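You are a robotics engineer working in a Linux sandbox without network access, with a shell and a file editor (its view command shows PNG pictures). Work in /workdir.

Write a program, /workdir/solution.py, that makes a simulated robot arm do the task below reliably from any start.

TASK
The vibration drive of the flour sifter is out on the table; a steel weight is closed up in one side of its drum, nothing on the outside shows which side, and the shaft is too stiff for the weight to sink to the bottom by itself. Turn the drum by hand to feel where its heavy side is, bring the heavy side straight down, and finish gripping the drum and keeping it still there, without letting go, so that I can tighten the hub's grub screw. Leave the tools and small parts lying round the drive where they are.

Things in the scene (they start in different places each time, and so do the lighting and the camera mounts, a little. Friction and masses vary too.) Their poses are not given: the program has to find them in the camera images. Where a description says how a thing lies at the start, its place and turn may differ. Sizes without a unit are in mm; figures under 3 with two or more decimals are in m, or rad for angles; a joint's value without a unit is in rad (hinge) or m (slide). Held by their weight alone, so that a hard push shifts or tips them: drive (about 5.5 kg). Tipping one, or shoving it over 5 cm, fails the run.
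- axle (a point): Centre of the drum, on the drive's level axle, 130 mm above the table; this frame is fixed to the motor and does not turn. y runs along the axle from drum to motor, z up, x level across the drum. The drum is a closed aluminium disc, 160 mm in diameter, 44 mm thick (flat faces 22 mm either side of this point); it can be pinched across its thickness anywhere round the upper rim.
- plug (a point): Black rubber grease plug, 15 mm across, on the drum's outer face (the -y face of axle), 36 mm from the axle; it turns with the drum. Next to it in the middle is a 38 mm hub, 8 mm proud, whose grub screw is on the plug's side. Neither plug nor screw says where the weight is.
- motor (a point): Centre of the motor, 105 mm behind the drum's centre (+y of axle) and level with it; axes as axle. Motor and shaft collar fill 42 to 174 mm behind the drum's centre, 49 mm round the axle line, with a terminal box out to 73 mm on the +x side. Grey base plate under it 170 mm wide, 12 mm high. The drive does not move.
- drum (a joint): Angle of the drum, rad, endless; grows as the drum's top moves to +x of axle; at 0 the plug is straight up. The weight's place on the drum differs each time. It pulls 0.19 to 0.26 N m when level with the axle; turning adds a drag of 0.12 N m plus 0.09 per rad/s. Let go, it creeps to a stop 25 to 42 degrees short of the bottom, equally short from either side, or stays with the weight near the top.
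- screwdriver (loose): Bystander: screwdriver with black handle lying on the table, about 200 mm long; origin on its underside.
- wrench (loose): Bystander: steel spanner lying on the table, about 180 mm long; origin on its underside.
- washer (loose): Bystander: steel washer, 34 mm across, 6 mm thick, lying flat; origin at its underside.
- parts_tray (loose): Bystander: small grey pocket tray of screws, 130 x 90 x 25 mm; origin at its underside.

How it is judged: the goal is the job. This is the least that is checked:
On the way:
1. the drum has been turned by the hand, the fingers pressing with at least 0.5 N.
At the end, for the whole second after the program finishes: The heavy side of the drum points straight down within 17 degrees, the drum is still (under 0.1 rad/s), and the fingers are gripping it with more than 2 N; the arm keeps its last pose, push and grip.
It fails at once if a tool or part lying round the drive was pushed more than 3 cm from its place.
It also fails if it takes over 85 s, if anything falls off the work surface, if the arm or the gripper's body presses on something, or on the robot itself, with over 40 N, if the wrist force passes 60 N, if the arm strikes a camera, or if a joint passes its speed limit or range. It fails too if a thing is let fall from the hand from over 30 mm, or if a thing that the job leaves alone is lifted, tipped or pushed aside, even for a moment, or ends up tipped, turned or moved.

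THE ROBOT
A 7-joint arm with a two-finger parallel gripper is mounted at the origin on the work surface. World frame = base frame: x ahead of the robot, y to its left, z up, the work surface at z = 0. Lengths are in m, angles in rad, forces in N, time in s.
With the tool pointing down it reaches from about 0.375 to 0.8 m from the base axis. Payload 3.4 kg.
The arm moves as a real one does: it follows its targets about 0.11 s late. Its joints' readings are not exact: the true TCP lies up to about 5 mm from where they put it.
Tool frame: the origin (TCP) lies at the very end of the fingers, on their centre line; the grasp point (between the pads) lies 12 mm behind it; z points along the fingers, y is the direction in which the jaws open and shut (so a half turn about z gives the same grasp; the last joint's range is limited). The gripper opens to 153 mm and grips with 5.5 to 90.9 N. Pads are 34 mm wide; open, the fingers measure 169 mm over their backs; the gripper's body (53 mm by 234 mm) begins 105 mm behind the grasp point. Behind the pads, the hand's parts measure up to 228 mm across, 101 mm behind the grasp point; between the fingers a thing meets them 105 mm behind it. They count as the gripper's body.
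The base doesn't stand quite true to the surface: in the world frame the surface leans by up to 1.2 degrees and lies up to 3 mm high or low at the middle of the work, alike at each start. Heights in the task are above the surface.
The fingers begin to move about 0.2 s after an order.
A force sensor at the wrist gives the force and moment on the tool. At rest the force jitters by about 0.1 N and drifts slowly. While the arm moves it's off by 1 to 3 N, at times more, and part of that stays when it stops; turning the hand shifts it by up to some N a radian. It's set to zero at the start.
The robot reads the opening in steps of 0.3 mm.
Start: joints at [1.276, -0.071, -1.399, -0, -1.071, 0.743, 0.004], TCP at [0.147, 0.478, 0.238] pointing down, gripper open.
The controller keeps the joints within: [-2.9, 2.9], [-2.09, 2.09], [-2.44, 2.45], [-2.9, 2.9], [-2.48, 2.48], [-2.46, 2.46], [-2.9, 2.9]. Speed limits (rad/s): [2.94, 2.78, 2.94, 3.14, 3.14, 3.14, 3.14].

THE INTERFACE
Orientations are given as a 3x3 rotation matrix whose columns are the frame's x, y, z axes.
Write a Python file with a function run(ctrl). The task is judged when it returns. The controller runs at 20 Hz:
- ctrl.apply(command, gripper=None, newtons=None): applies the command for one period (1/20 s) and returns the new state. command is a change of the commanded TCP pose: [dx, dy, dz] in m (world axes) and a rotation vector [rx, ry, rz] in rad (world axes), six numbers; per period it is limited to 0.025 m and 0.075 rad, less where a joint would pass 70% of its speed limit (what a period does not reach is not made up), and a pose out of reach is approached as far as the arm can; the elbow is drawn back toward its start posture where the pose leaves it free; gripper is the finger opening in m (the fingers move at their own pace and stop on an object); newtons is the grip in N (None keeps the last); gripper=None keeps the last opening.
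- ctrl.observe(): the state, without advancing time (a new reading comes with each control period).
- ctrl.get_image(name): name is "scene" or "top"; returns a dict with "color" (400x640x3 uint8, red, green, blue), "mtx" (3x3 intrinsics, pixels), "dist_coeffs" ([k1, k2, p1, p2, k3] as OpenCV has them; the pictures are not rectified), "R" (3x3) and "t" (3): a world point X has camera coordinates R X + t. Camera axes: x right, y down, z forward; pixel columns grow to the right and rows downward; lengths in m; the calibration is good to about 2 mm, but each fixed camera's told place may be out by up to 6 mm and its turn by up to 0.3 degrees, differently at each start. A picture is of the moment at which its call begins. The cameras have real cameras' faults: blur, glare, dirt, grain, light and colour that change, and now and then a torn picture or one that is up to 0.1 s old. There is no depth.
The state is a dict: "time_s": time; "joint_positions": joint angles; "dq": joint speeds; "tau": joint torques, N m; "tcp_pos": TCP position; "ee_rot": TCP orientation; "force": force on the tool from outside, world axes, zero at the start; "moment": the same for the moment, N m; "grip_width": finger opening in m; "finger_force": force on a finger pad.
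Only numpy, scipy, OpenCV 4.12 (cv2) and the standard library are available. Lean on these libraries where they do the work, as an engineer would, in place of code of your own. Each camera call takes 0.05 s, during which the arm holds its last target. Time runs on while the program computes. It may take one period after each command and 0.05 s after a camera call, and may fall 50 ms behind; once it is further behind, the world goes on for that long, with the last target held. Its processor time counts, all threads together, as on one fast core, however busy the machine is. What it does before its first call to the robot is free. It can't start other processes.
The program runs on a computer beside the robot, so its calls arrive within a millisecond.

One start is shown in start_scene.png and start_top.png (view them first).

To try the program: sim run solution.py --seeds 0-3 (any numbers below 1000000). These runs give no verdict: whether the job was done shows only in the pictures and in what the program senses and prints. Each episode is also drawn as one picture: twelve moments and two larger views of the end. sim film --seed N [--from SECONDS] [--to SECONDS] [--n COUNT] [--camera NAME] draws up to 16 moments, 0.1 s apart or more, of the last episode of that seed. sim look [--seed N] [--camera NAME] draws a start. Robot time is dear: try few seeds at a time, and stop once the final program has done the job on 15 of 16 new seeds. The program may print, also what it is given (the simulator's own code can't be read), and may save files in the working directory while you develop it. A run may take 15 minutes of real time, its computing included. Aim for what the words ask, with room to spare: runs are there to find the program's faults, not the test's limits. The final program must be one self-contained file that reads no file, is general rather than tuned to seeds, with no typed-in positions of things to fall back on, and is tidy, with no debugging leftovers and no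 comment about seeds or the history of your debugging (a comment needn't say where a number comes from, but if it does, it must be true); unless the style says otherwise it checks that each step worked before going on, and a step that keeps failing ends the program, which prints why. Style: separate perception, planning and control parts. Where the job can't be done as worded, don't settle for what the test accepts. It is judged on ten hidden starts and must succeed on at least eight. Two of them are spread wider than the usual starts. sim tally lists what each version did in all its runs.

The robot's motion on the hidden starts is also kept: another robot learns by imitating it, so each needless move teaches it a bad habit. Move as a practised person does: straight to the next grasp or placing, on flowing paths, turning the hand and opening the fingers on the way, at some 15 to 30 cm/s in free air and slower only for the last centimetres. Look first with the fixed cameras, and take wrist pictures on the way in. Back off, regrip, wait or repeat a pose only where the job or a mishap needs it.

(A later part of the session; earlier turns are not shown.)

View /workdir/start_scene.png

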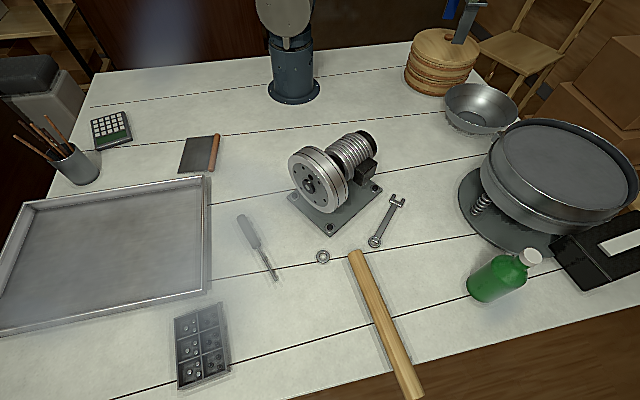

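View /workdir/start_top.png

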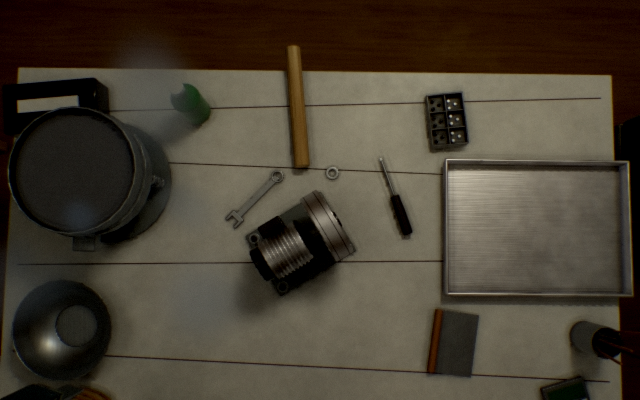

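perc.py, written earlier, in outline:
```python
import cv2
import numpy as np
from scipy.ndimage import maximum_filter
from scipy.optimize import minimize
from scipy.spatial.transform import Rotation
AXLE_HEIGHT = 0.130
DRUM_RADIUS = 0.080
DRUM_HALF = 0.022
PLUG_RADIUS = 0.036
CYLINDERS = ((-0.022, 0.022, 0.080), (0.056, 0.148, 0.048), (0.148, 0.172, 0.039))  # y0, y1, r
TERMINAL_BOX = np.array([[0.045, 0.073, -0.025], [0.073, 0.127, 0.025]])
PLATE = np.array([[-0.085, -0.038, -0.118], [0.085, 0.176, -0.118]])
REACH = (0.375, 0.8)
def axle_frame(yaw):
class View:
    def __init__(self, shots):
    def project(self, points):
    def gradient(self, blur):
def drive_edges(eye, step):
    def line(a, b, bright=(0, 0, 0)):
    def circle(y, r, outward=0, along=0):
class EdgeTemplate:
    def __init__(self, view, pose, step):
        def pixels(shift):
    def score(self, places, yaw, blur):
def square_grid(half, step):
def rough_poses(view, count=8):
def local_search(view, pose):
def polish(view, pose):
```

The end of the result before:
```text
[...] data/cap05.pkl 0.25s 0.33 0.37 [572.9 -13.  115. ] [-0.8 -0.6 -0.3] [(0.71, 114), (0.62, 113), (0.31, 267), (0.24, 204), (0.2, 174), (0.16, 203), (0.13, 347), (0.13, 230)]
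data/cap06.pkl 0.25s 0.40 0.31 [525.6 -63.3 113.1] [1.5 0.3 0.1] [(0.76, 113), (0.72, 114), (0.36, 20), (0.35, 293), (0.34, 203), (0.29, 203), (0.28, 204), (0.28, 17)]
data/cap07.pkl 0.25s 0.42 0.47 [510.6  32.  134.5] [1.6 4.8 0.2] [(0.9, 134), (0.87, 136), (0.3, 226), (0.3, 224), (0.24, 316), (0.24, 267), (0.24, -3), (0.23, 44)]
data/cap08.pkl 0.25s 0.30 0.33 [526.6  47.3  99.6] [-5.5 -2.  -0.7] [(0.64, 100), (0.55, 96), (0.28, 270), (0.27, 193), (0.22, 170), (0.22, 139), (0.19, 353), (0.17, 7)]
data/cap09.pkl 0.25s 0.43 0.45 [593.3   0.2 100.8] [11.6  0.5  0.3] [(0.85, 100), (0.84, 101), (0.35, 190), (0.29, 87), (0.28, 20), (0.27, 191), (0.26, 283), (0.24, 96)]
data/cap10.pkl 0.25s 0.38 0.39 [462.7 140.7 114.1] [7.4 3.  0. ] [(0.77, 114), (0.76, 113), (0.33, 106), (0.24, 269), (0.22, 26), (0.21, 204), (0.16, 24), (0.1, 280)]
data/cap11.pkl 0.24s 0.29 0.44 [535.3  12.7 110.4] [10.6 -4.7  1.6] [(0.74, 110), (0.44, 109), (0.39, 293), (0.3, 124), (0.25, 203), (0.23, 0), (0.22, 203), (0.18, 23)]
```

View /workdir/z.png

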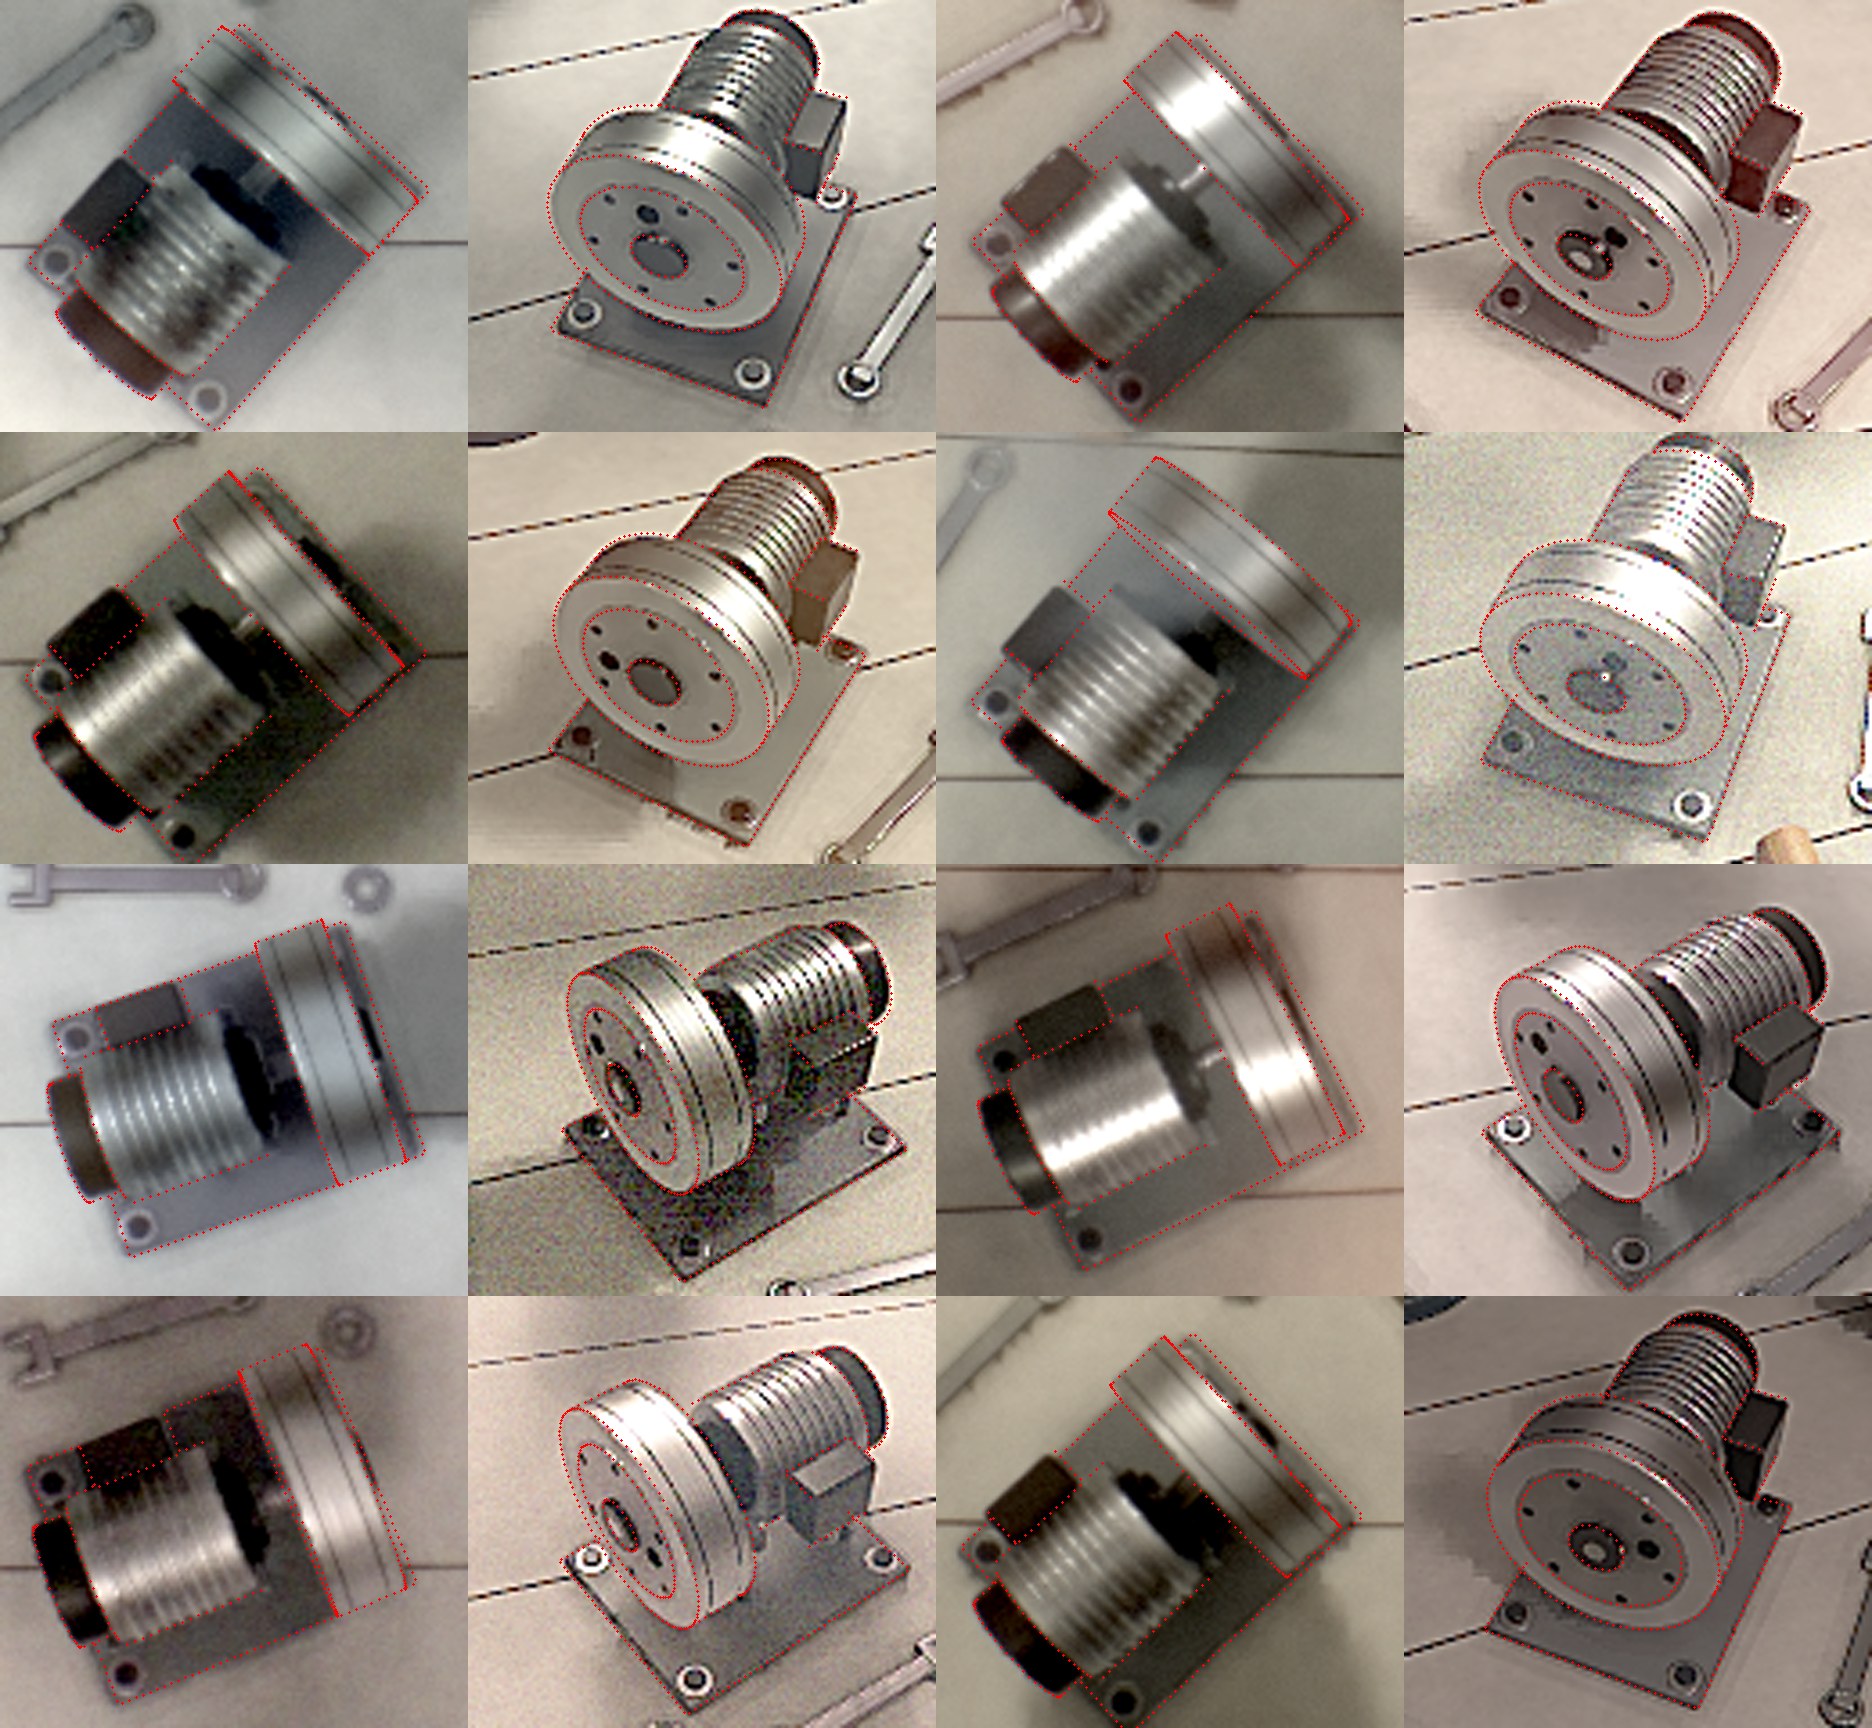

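```bash
cd /workdir; cat perc.py > e1.py; cat >> e1.py <<'E'
import pickle
def run(ctrl):
    ims=[ctrl.get_image(n) for _ in range(2) for n in ("top","scene")]
    r,_=fit_drive(View(ims[0::2]),View(ims[1::2]))
    pose=(r[0][1]+r[1][1])/2
    A=axle_frame(pose[2]); c=np.r_[pose[:2],.13]
    s=ctrl.observe(); st={'p':s['tcp_pos'].copy(),'R':s['ee_rot'].copy(),'s':s}
    log=[];pics=[]
    def step(p,R,tag,g=None,n=None,th=0):
        s=ctrl.apply(np.r_[p-st['p'],Rotation.from_matrix(R@st['R'].T).as_rotvec()],g,n)
        st.update(p=p,R=R,s=s); log.append(dict(s,tag=tag,cp=p,cR=R,th=th,c=c.copy()))
        return s
    def at(th,r=.058):
        Q=A@Rotation.from_euler('y',th).as_matrix()
        return c+r*Q[:,2],Q@np.diag([-1,1,-1])
    mj=lambda u:u**3*(10-15*u+6*u*u)
    p0,R0=st['p'],st['R']; p3,R3=at(0)
    rv=Rotation.from_matrix(R3@R0.T).as_rotvec()
    for i in range(1,71):
        u=mj(i/70); P=[p0,np.r_[(p0[:2]+p3[:2])/2,.30],p3+[0,0,.12],p3+[0,0,.10],p3]
        from math import comb
        p=sum(comb(4,k)*u**k*(1-u)**(4-k)*P[k] for k in range(5))
        step(p,Rotation.from_rotvec(rv*min(1,u/.8)).as_matrix()@R0,'app',.085,10)
    def hold(th,n,tag,g=None,N=None,adm=None):
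        for i in range(n):
            s=step(*at(th),tag,g,N,th)
            if adm is not None: adm(s)
    def sweep(a,b,T,tag,adm=None):
        n=int(T*20)
        for i in range(1,n+1):
            th=a+(b-a)*(1-np.cos(np.pi*i/n))/2
            s=step(*at(th),tag,th=th)
            if adm is not None: adm(s,th)
    hold(0,15,'rest')
    for a,b in ((0,.7),(.7,-.7),(-.7,0)):
        sweep(a,b,abs(b-a)/.5,'free'); hold(b,10,'freehold')
    F0=st['s']['force'].copy()
    def adm(s,th=0):
        Q=A@Rotation.from_euler('y',th).as_matrix()
        f=Q.T@(s['force']-F0); f[0]=0
        c[:]+=Q@np.clip(f*4e-5,-5e-4,5e-4)
    pics.append((len(log),ctrl.get_image('scene')))
    hold(0,40,'close',.03,10,adm); hold(0,10,'close2',.03,20,adm)
    for a,b in ((0,.7),(.7,-.7),(-.7,.7),(.7,0)):
        sweep(a,b,abs(b-a)/.5,'grip',adm); hold(b,14,'griphold'); pics.append((len(log),ctrl.get_image('scene')))
    hold(0,30,'open',.07)
    pickle.dump((pose,log,pics,ims),open('/workdir/data/e1_%d.pkl'%round(pose[0]*1e3),'wb')); print(pose)
E
sim run e1.py --seeds 0-1; ls data pics
```

```text
seed 0: ran (28.52 s, 0.22 s of it while the program computed)
  peaks (forces smoothed over 0.04 s; joint_speed as a share of its limit): {'wrist_N': 11.78, 'joint_speed': 0.4}
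  printed:
    [ 0.60254233 -0.03122323  2.45338256]
seed 1: ran (28.54 s, 0.24 s of it while the program computed)
  peaks (forces smoothed over 0.04 s; joint_speed as a share of its limit): {'wrist_N': 14.26, 'joint_speed': 0.39}
  printed:
    [ 0.53768145 -0.00309858  2.42796718]
seed 0 drawn, picture: /workdir/pics/film_14_0.png
seed 1 drawn, picture: /workdir/pics/film_14_1.png
2 run
data:
cap00.pkl
cap01.pkl
cap02.pkl
cap03.pkl
cap04.pkl
cap05.pkl
cap06.pkl
cap07.pkl
cap08.pkl
cap09.pkl
cap10.pkl
cap11.pkl
e1_538.pkl
e1_603.pkl

pics:
film_14_0.png
film_14_1.png
look_1.png
```

```bash
cd /workdir; cat > plot.py <<'E'
import numpy as np,cv2
COL=[(0,0,220),(0,150,0),(220,0,0),(0,0,0),(200,0,200),(0,160,220),(160,160,0)]
def panel(x,ys,title,W=950,H=250,dots=False):
    im=np.full((H,W,3),255,np.uint8); ys=np.array(ys,float).reshape(len(x),-1); x=np.array(x)
    lo,hi=np.nanmin(ys),np.nanmax(ys)+1e-9
    X=lambda v:50+(v-x.min())/(np.ptp(x)+1e-9)*(W-60); Y=lambda v:H-18-(v-lo)/(hi-lo)*(H-36)
    def ticks(a,b,n):
        s=10**np.floor(np.log10((b-a)/n)); s*=min(k for k in (1,2,5,10) if (b-a)/(s*k)<=n); return np.arange(np.ceil(a/s),b/s)*s
    for v in ticks(lo,hi,8): cv2.line(im,(50,int(Y(v))),(W,int(Y(v))),(220,)*3 if abs(v)>1e-9 else (150,)*3); cv2.putText(im,'%.3g'%v,(2,int(Y(v))+4),0,.4,(0,0,0))
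    for v in ticks(x.min(),x.max(),16): cv2.line(im,(int(X(v)),0),(int(X(v)),H-15),(220,)*3); cv2.putText(im,'%.3g'%v,(int(X(v))-8,H-3),0,.4,(0,0,0))
    for k,y in enumerate(ys.T):
        ok=np.isfinite(y); P=np.c_[X(x),Y(y)][ok].astype(np.int32)
        if dots:
            for p in P: cv2.circle(im,tuple(p.tolist()),1,COL[k%7],-1)
        else: cv2.polylines(im,[P],False,COL[k%7],1,cv2.LINE_AA)
    cv2.putText(im,title,(55,13),0,.5,(0,0,0)); return im
E
cat > a1.py <<'E'
import pickle,glob
from perc import *; from plot import *
C=[]
for f in sorted(glob.glob('data/e1_*')):
    pose,log,pics,ims=pickle.load(open(f,'rb')); G=lambda k:np.array([l[k] for l in log])
    A=axle_frame(pose[2]); t=G('time_s'); F=G('force')@A; M=G('moment')@A; c=G('c'); p=(G('tcp_pos')-c)@A
    z=G('ee_rot')[:,:,2]@A; th=np.arctan2(-z[:,0],-z[:,2])
    tau=M[:,1]+np.cross(p,F)[:,1]
    C.append(np.vstack([panel(t,np.c_[th,G('th'),G('finger_force')/20,G('grip_width')*10],'th, cmd, ff/20,w'),panel(t,F,'F axle frame'),panel(t,M,'M'),panel(t,np.c_[tau,np.cross(p,F)[:,1]],'tau, rxF'),panel(t,(c-c[0])@A*1e3,'c'),panel(t,G('joint_positions'),'q'),panel(t[70:],((G('tcp_pos')-G('cp'))@A*1e3)[70:],'perr')]))
cv2.imwrite('z.png',np.hstack(C))
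E
python3 a1.py
```

View /workdir/z.png

View /workdir/pics/film_14_0.png

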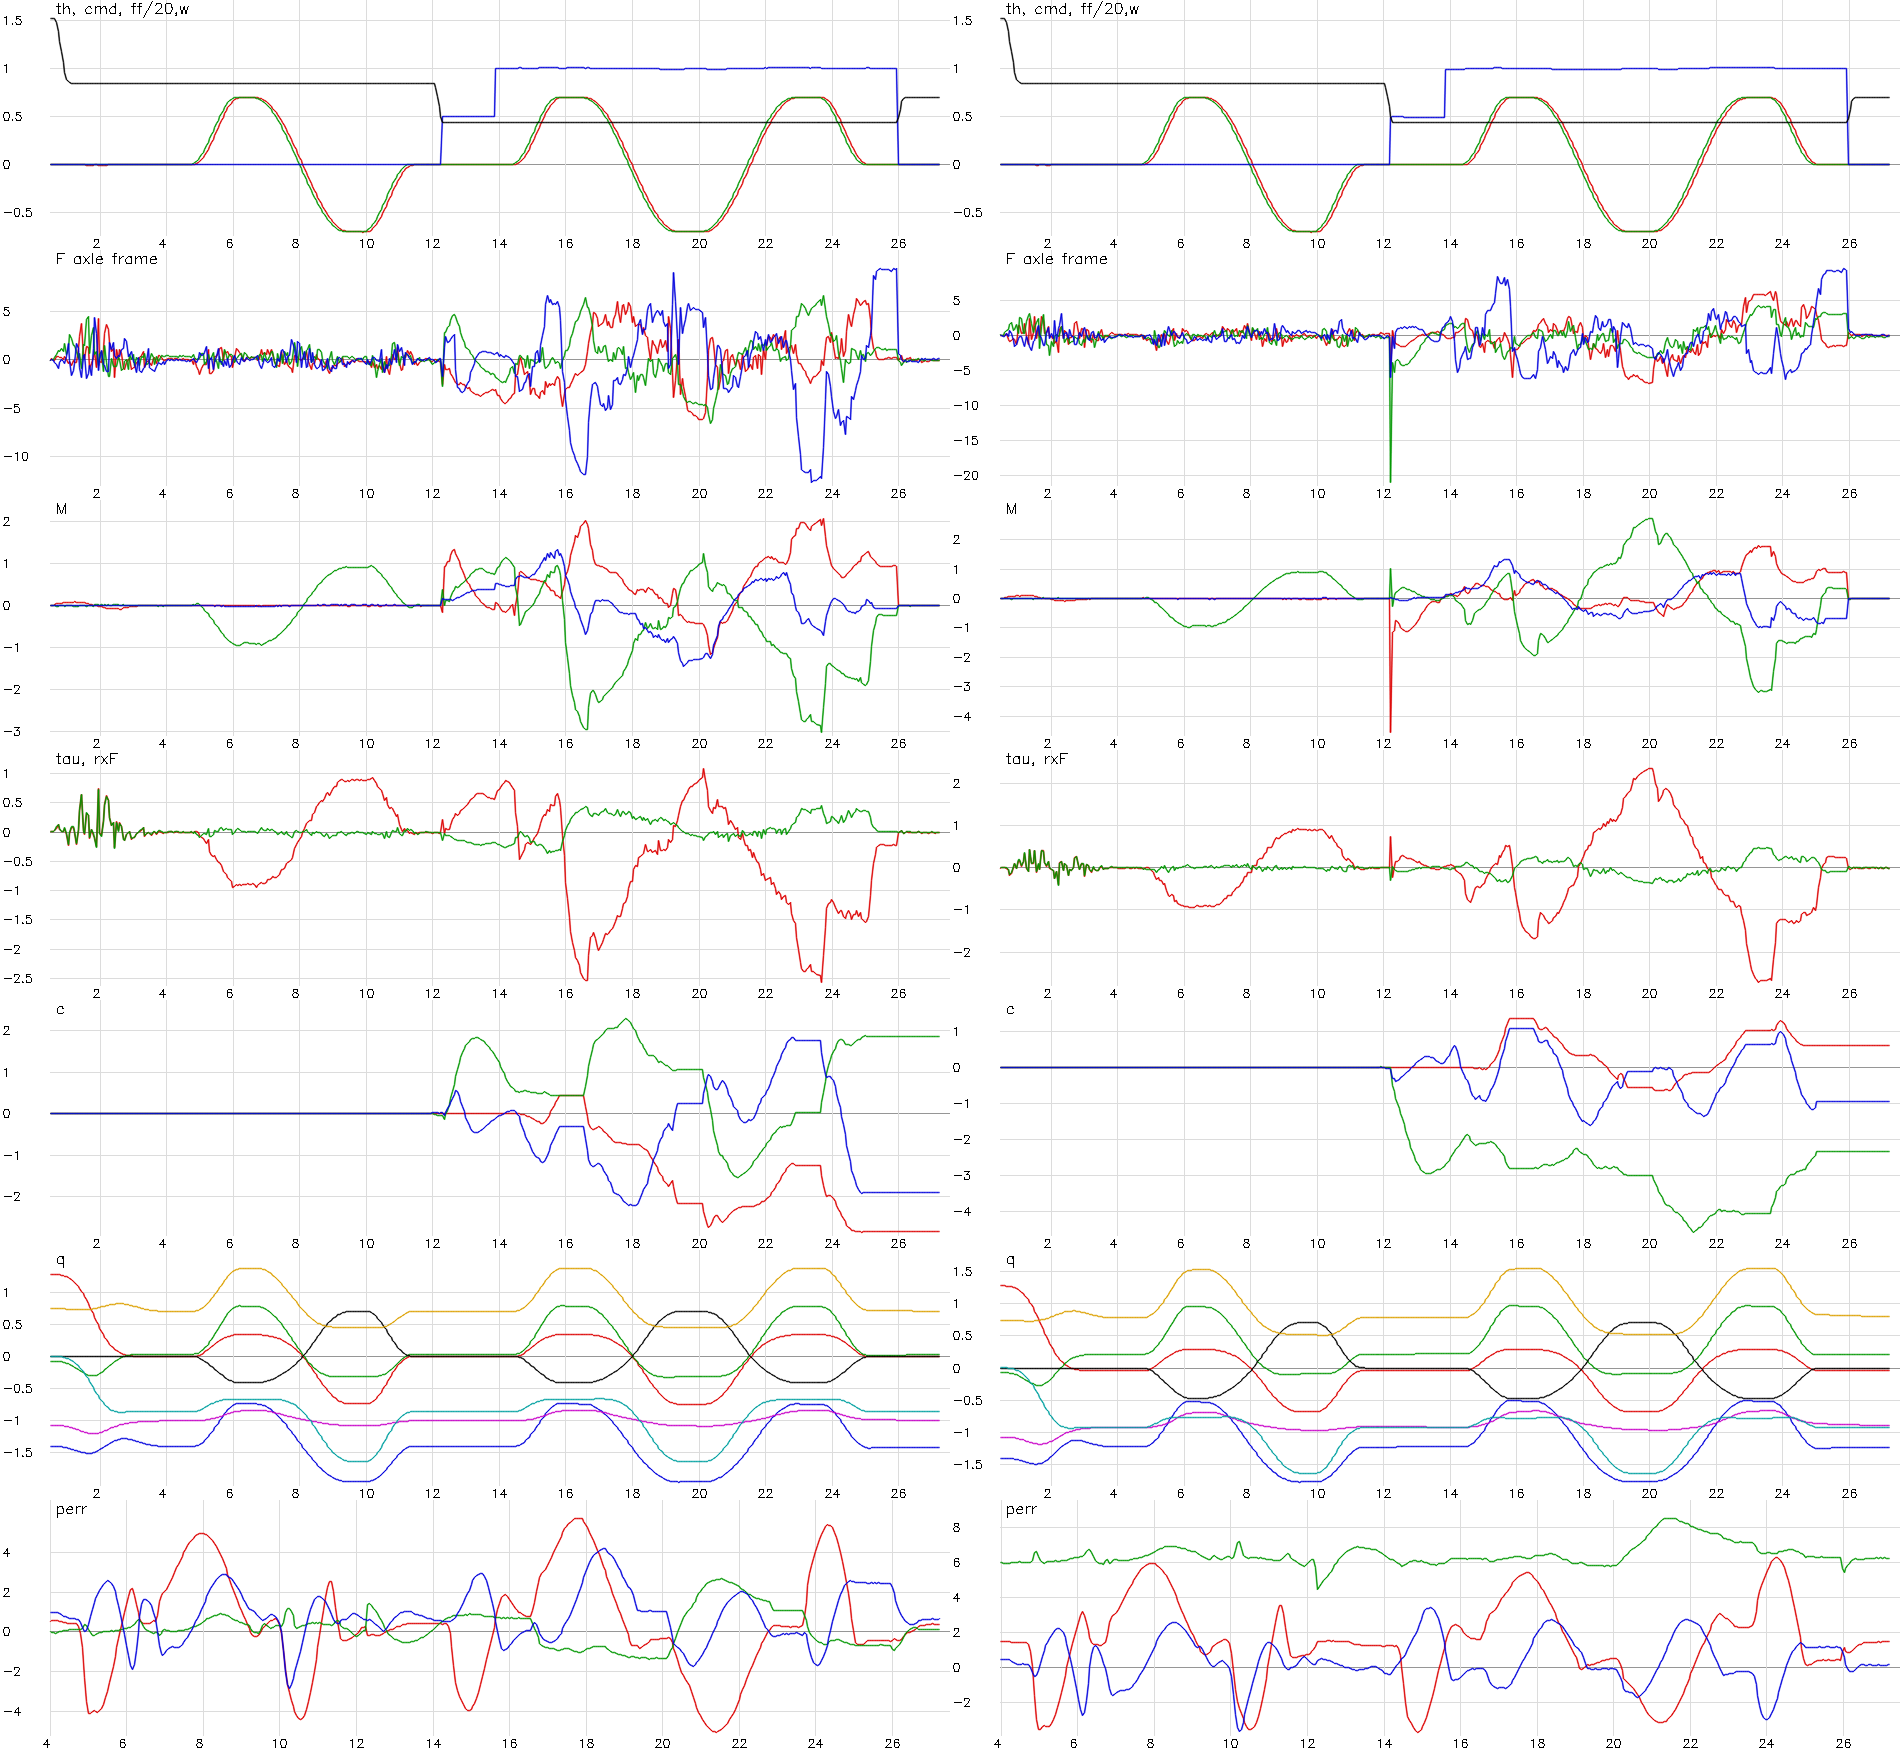

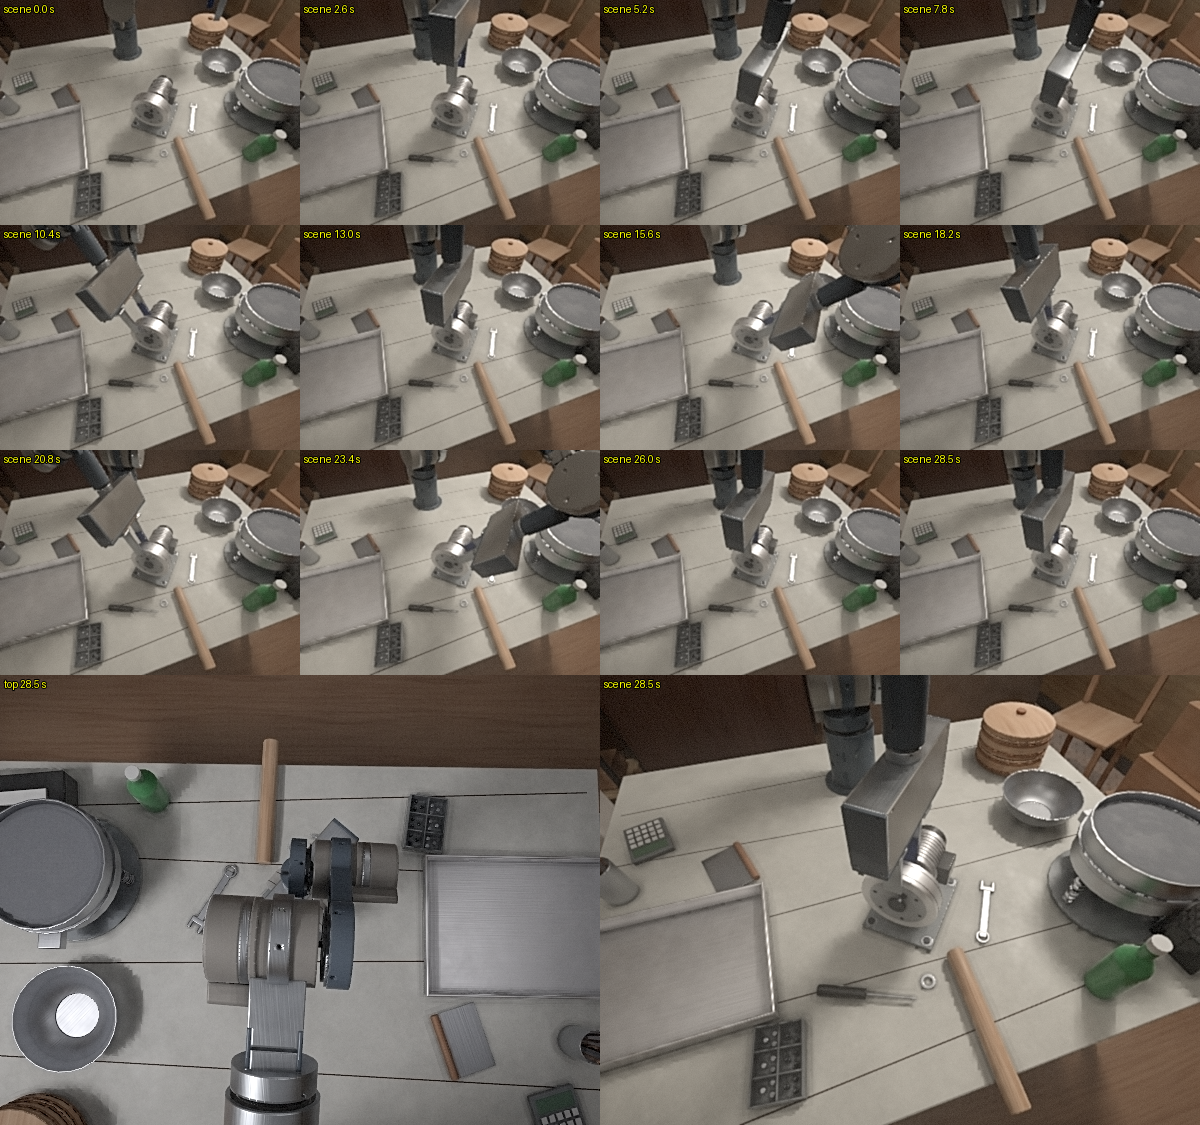

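```bash
cd /workdir; cat > a2.py <<'E'
import pickle,glob
from perc import *; from plot import *
np.set_printoptions(precision=3,suppress=True,linewidth=150)
C=[]
for f in sorted(glob.glob('data/e1_*')):
    pose,log,pics,ims=pickle.load(open(f,'rb')); G=lambda k:np.array([l[k] for l in log])
    A=axle_frame(pose[2]); t=G('time_s'); R=G('ee_rot'); tag=G('tag')
    Ft=np.einsum('nji,nj->ni',R,G('force')); Mt=np.einsum('nji,nj->ni',R,G('moment'))
    z=R[:,:,2]@A; th=np.arctan2(-z[:,0],-z[:,2]); w=np.gradient(th,t)
    fr=np.isin(tag,['rest','free','freehold']); g=np.isin(tag,['grip','griphold'])
    X=np.c_[np.sin(th),np.cos(th),np.ones(len(t)),w,np.gradient(w,t)]
    k=np.linalg.lstsq(X[fr],Mt[fr,1],rcond=None)[0]; My=Mt[:,1]-X@k; print('grav',k,My[fr].std())
    print('F free',Ft[fr].mean(0),Ft[fr].std(0),[np.corrcoef(Ft[fr,0][i:],Ft[fr,0][:-i])[0,1].round(2) for i in (1,2,3,5,10)])
    X2=np.c_[Ft[:,0],np.sin(th),np.cos(th),np.tanh(w*20),w]
    h=tag=='griphold'
    k2=np.linalg.lstsq(X2[h][:,:3],My[h],rcond=None)[0]; print(k2)
    k3=np.linalg.lstsq(np.c_[My,X2[:,1:]][g],Ft[g,0],rcond=None)[0]; print(1/k3[0],k3/k3[0])
    L=1/k3[0]; tau=My-L*Ft[:,0]
    s=slice(70,None)
    C.append(np.vstack([panel(t[s],np.c_[th,w][s],'th'),panel(t[fr],Ft[fr],'F tool free'),panel(t[fr],np.c_[My,Mt[:,0],Mt[:,2]][fr],'M resid free'),panel(t[s],np.c_[Ft[:,0],My/L][s],'Fx, My/L'),panel(t[s],tau[s],'tau'),panel(th[g],tau[g],'tau v th'),panel(t[fr],(G('tau')-G('tau')[70])[fr][:,3:],'joint tau')]))
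cv2.imwrite('z.png',np.hstack(C))
E
python3 a2.py
```

View /workdir/z.png

```text
grav [-1.397 -0.009  0.002  0.004  0.031] 0.010399373205940563
F free [ 0.122  0.198 -0.11 ] [0.643 0.542 0.568] [np.float64(0.58), np.float64(0.35), np.float64(0.29), np.float64(0.14), np.float64(0.02)]
[ 0.303  0.333 -0.143]
0.31910325140475754 [ 1.    -0.434  0.133  0.092  0.374]
grav [-1.403  0.033 -0.046  0.009  0.03 ] 0.010231518032991712
F free [-0.045 -0.191 -0.049] [0.621 0.605 0.657] [np.float64(0.44), np.float64(0.23), np.float64(0.15), np.float64(0.31), np.float64(0.17)]
[0.31  0.275 0.015]
0.33388426474284383 [ 1.    -0.461  0.049  0.165  0.162]
```

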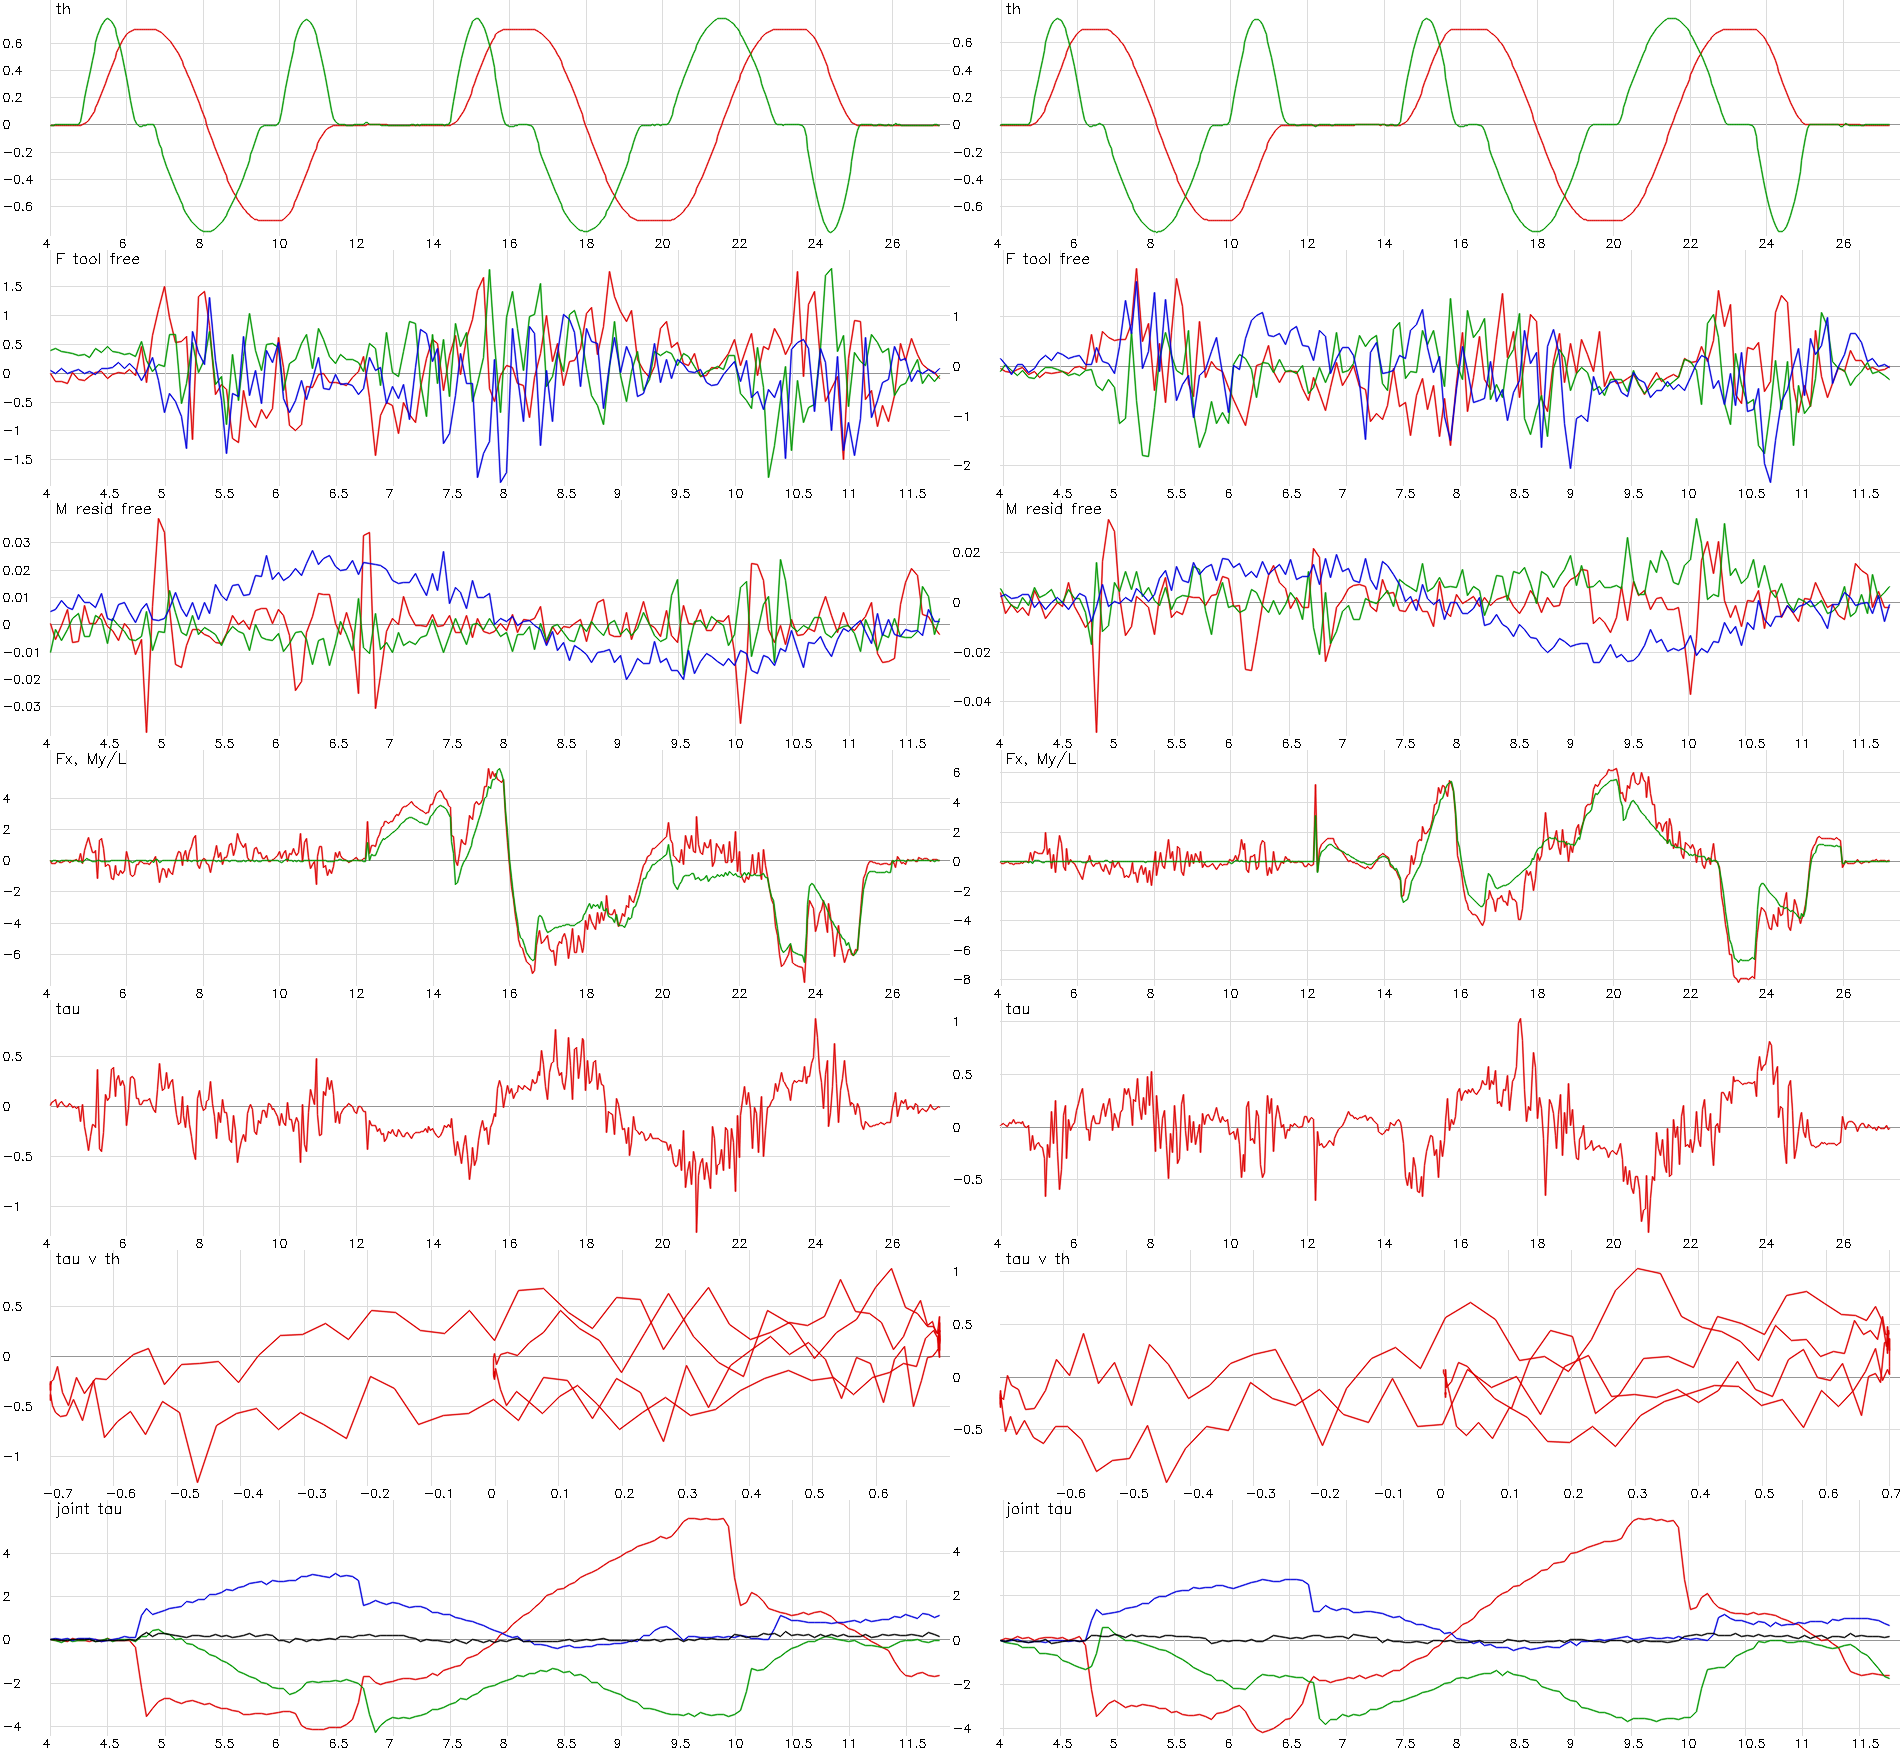

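```bash
cd /workdir; cat > plug.py <<'E'
def plug_angle(view, pose):
    """Drum angle from the plug (and bolts) in a view, with a confidence."""
    frame, centre = axle_frame(pose[2]), np.r_[pose[:2], AXLE_HEIGHT]
    a = np.radians(np.arange(360))
    dark = cv2.GaussianBlur(view.image, (0, 0), 0.7)
    def ring(r, y):
        uv = view.project(np.c_[r*np.sin(a), 0*a+y, r*np.cos(a)] @ frame.T + centre).astype(np.float32)
        return cv2.remap(dark, uv[None,:,0], uv[None,:,1], cv2.INTER_LINEAR)[0]
    from scipy.ndimage import gaussian_filter1d as gf
    p = np.mean([ring(r,-0.024) for r in (.033,.036,.039)],0)
    p = gf(p,5,mode='wrap'); resp = np.minimum(np.roll(p,22),np.roll(p,-22))-p
    i = resp.argmax()
    d = (np.roll(p,20)+np.roll(p,-20))/2-p
    j=(i+np.arange(-8,9))%360; w=np.maximum(d[j]-d[j].max()*.7,0)
    return np.radians(i+np.sum(w*np.arange(-8,9))/(w.sum()+1e-9)), resp[i]
E
cat perc.py plug.py > e2.py; cat >> e2.py <<'E'
import pickle
from math import comb
def run(ctrl):
    ims=[ctrl.get_image(n) for _ in range(2) for n in ("top","scene")]
    r,_=fit_drive(View(ims[0::2]),View(ims[1::2]))
    pose=(r[0][1]+r[1][1])/2
    A=axle_frame(pose[2]); c=np.r_[pose[:2],.13]
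    s=ctrl.observe(); st={'p':s['tcp_pos'].copy(),'R':s['ee_rot'].copy(),'s':s,'k':0,'F0':None}
    log=[];pics=[]
    def step(p,R,tag,g=None,n=None,th=0):
        s=ctrl.apply(np.r_[p-st['p'],Rotation.from_matrix(R@st['R'].T).as_rotvec()],g,n)
        st.update(p=p,R=R,s=s); log.append(dict(s,tag=tag,cp=p,cR=R,th=th,c=c.copy()))
        return s
    Ry=lambda t:A@Rotation.from_euler('y',t).as_matrix()
    def at(th,r=.070):
        H=Ry(th*st['k'])
        return c+r*Ry(th)[:,2]-.008*H[:,2],H@np.diag([-1,1,-1])
    mj=lambda u:u**3*(10-15*u+6*u*u)
    p0,R0=st['p'],st['R']; p3,R3=at(0)
    rv=Rotation.from_matrix(R3@R0.T).as_rotvec()
    for i in range(1,81):
        u=mj(i/80); P=[p0,np.r_[(p0[:2]*2+p3[:2])/3,.30],np.r_[(p0[:2]+3*p3[:2])/4,.33],p3+[0,0,.12],p3+[0,0,.08],p3]
        p=sum(comb(5,k)*u**k*(1-u)**(5-k)*P[k] for k in range(6))
        step(p,Rotation.from_rotvec(rv*min(1,u/.8)).as_matrix()@R0,'app',.075,6)
    def adm(s,th):
        if st['F0'] is None: return
        Q=Ry(th); f=Q.T@(s['force']-st['F0']); f[0]=0
        c[:]+=Q@np.clip(f*3e-5,-5e-4,5e-4)
    def hold(th,n,tag,g=None,N=None):
        for i in range(n): adm(step(*at(th),tag,g,N,th),th)
    def sweep(a,b,T,tag):
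        n=int(T*20); v=np.minimum(1,np.minimum(np.arange(n)+.5,n-.5-np.arange(n))/8); u=np.cumsum(v)/v.sum()
        for th in a+(b-a)*u: adm(step(*at(th),tag,th=th),th)
    def pic(tag):
        im=[ctrl.get_image('scene')]
        a,q=plug_angle(View(im),r[1][1]); pics.append((len(log),tag,a,q,im[0])); return a
    hold(0,8,'rest'); F0=st['s']['force'].copy(); st['F0']=F0; pic('start')
    hold(0,25,'close',.03,6)
    for k,N in ((0,6),(0,12),(.5,8)):
        st['k']=k; hold(0,3,'h',.03,N)
        for a,b in ((0,.7),(.7,-.7),(-.7,.7),(.7,0)):
            sweep(a,b,abs(b-a)/.6+.4,'grip%g_%g'%(k,N)); hold(b,3,'griphold'); pic('%g_%g %g'%(k,N,b))
    # release test: march the drum round in one direction, then in the other
    st['k']=.8; th=0
    def release(th):
        st['F0']=None; hold(th,8,'open',.062)
    release(0)
    for d in (1,1,-1):
        sweep(th,-.85*d,abs(th+.85*d)/1.1+.4,'free'); th=-.85*d
        hold(th,3,'w'); pic('pre'); st['F0']=F0; hold(th,8,'close',.03,15)
        sweep(th,-th,2.2,'turn'); th=-th; hold(th,2,'w'); pic('turned'); release(th)
        sweep(th,0,1.2,'free'); th=0; hold(0,45,'w'); pic('rest%d'%d)
    pickle.dump((pose,log,pics,r),open('/workdir/data/e2_%d.pkl'%round(pose[0]*1e3),'wb')); print(pose)
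    print([(p[1],round(np.degrees(p[2])),round(float(p[3]),2)) for p in pics])
E
sim run e2.py --seeds 1-2
```

```text
seed 1: ran (60.19 s, 0.24 s of it while the program computed)
  peaks (forces smoothed over 0.04 s; joint_speed as a share of its limit): {'wrist_N': 13.19, 'joint_speed': 0.38}
  printed:
    [ 0.53768145 -0.00309858  2.42796718]
    [('start', 344, 0.64), ('0_6 0.7', 22, 0.75), ('0_6 -0.7', 306, 1.12), ('0_6 0.7', 17, 0.76), ('0_6 0', 340, 0.91), ('0_12 0.7', 14, 0.74), ('0_12 -0.7', 301, 1.15), ('0_12 0.7', 12, 0.74), ('0_12 0', 336, 0.9), ('0.5_8 0.7', 14, 0.86), ('0.5_8 -0.7', 295, 1.08), ('0.5_8 0.7', 11, 0.85), ('0.5_8 0', 330, 0.92), ('pre', 259, 1.16), ('turned', 336, 0.86), ('rest1', 232, 1.24), ('pre', 231, 1.29), ('turned', 321, 1.0), ('rest1', 231, 1.26), ('pre', 231, 1.25), ('turned', 140, 1.34), ('rest-1', 164, 1.12)]
seed 2: ran (60.16 s, 0.21 s of it while the program computed)
  peaks (forces smoothed over 0.04 s; joint_speed as a share of its limit): {'wrist_N': 14.6, 'joint_speed': 0.42}
  printed:
    [0.51130793 0.03170745 2.30231252]
    [('start', 255, 1.47), ('0_6 0.7', 287, 1.46), ('0_6 -0.7', 214, 1.47), ('0_6 0.7', 284, 1.47), ('0_6 0', 247, 1.47), ('0_12 0.7', 280, 1.44), ('0_12 -0.7', 208, 1.44), ('0_12 0.7', 280, 1.44), ('0_12 0', 244, 1.49), ('0.5_8 0.7', 279, 1.42), ('0.5_8 -0.7', 203, 1.4), ('0.5_8 0.7', 276, 1.44), ('0.5_8 0', 239, 1.47), ('pre', 240, 1.43), ('turned', 335, 1.36), ('rest1', 253, 1.12), ('pre', 253, 1.07), ('turned', 352, 1.38), ('rest1', 252, 0.86), ('pre', 253, 0.85), ('turned', 158, 1.45), ('rest-1', 190, 1.38)]
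seed 1 drawn, picture: /workdir/pics/film_16_1.png
seed 2 drawn, picture: /workdir/pics/film_16_2.png
2 run
```

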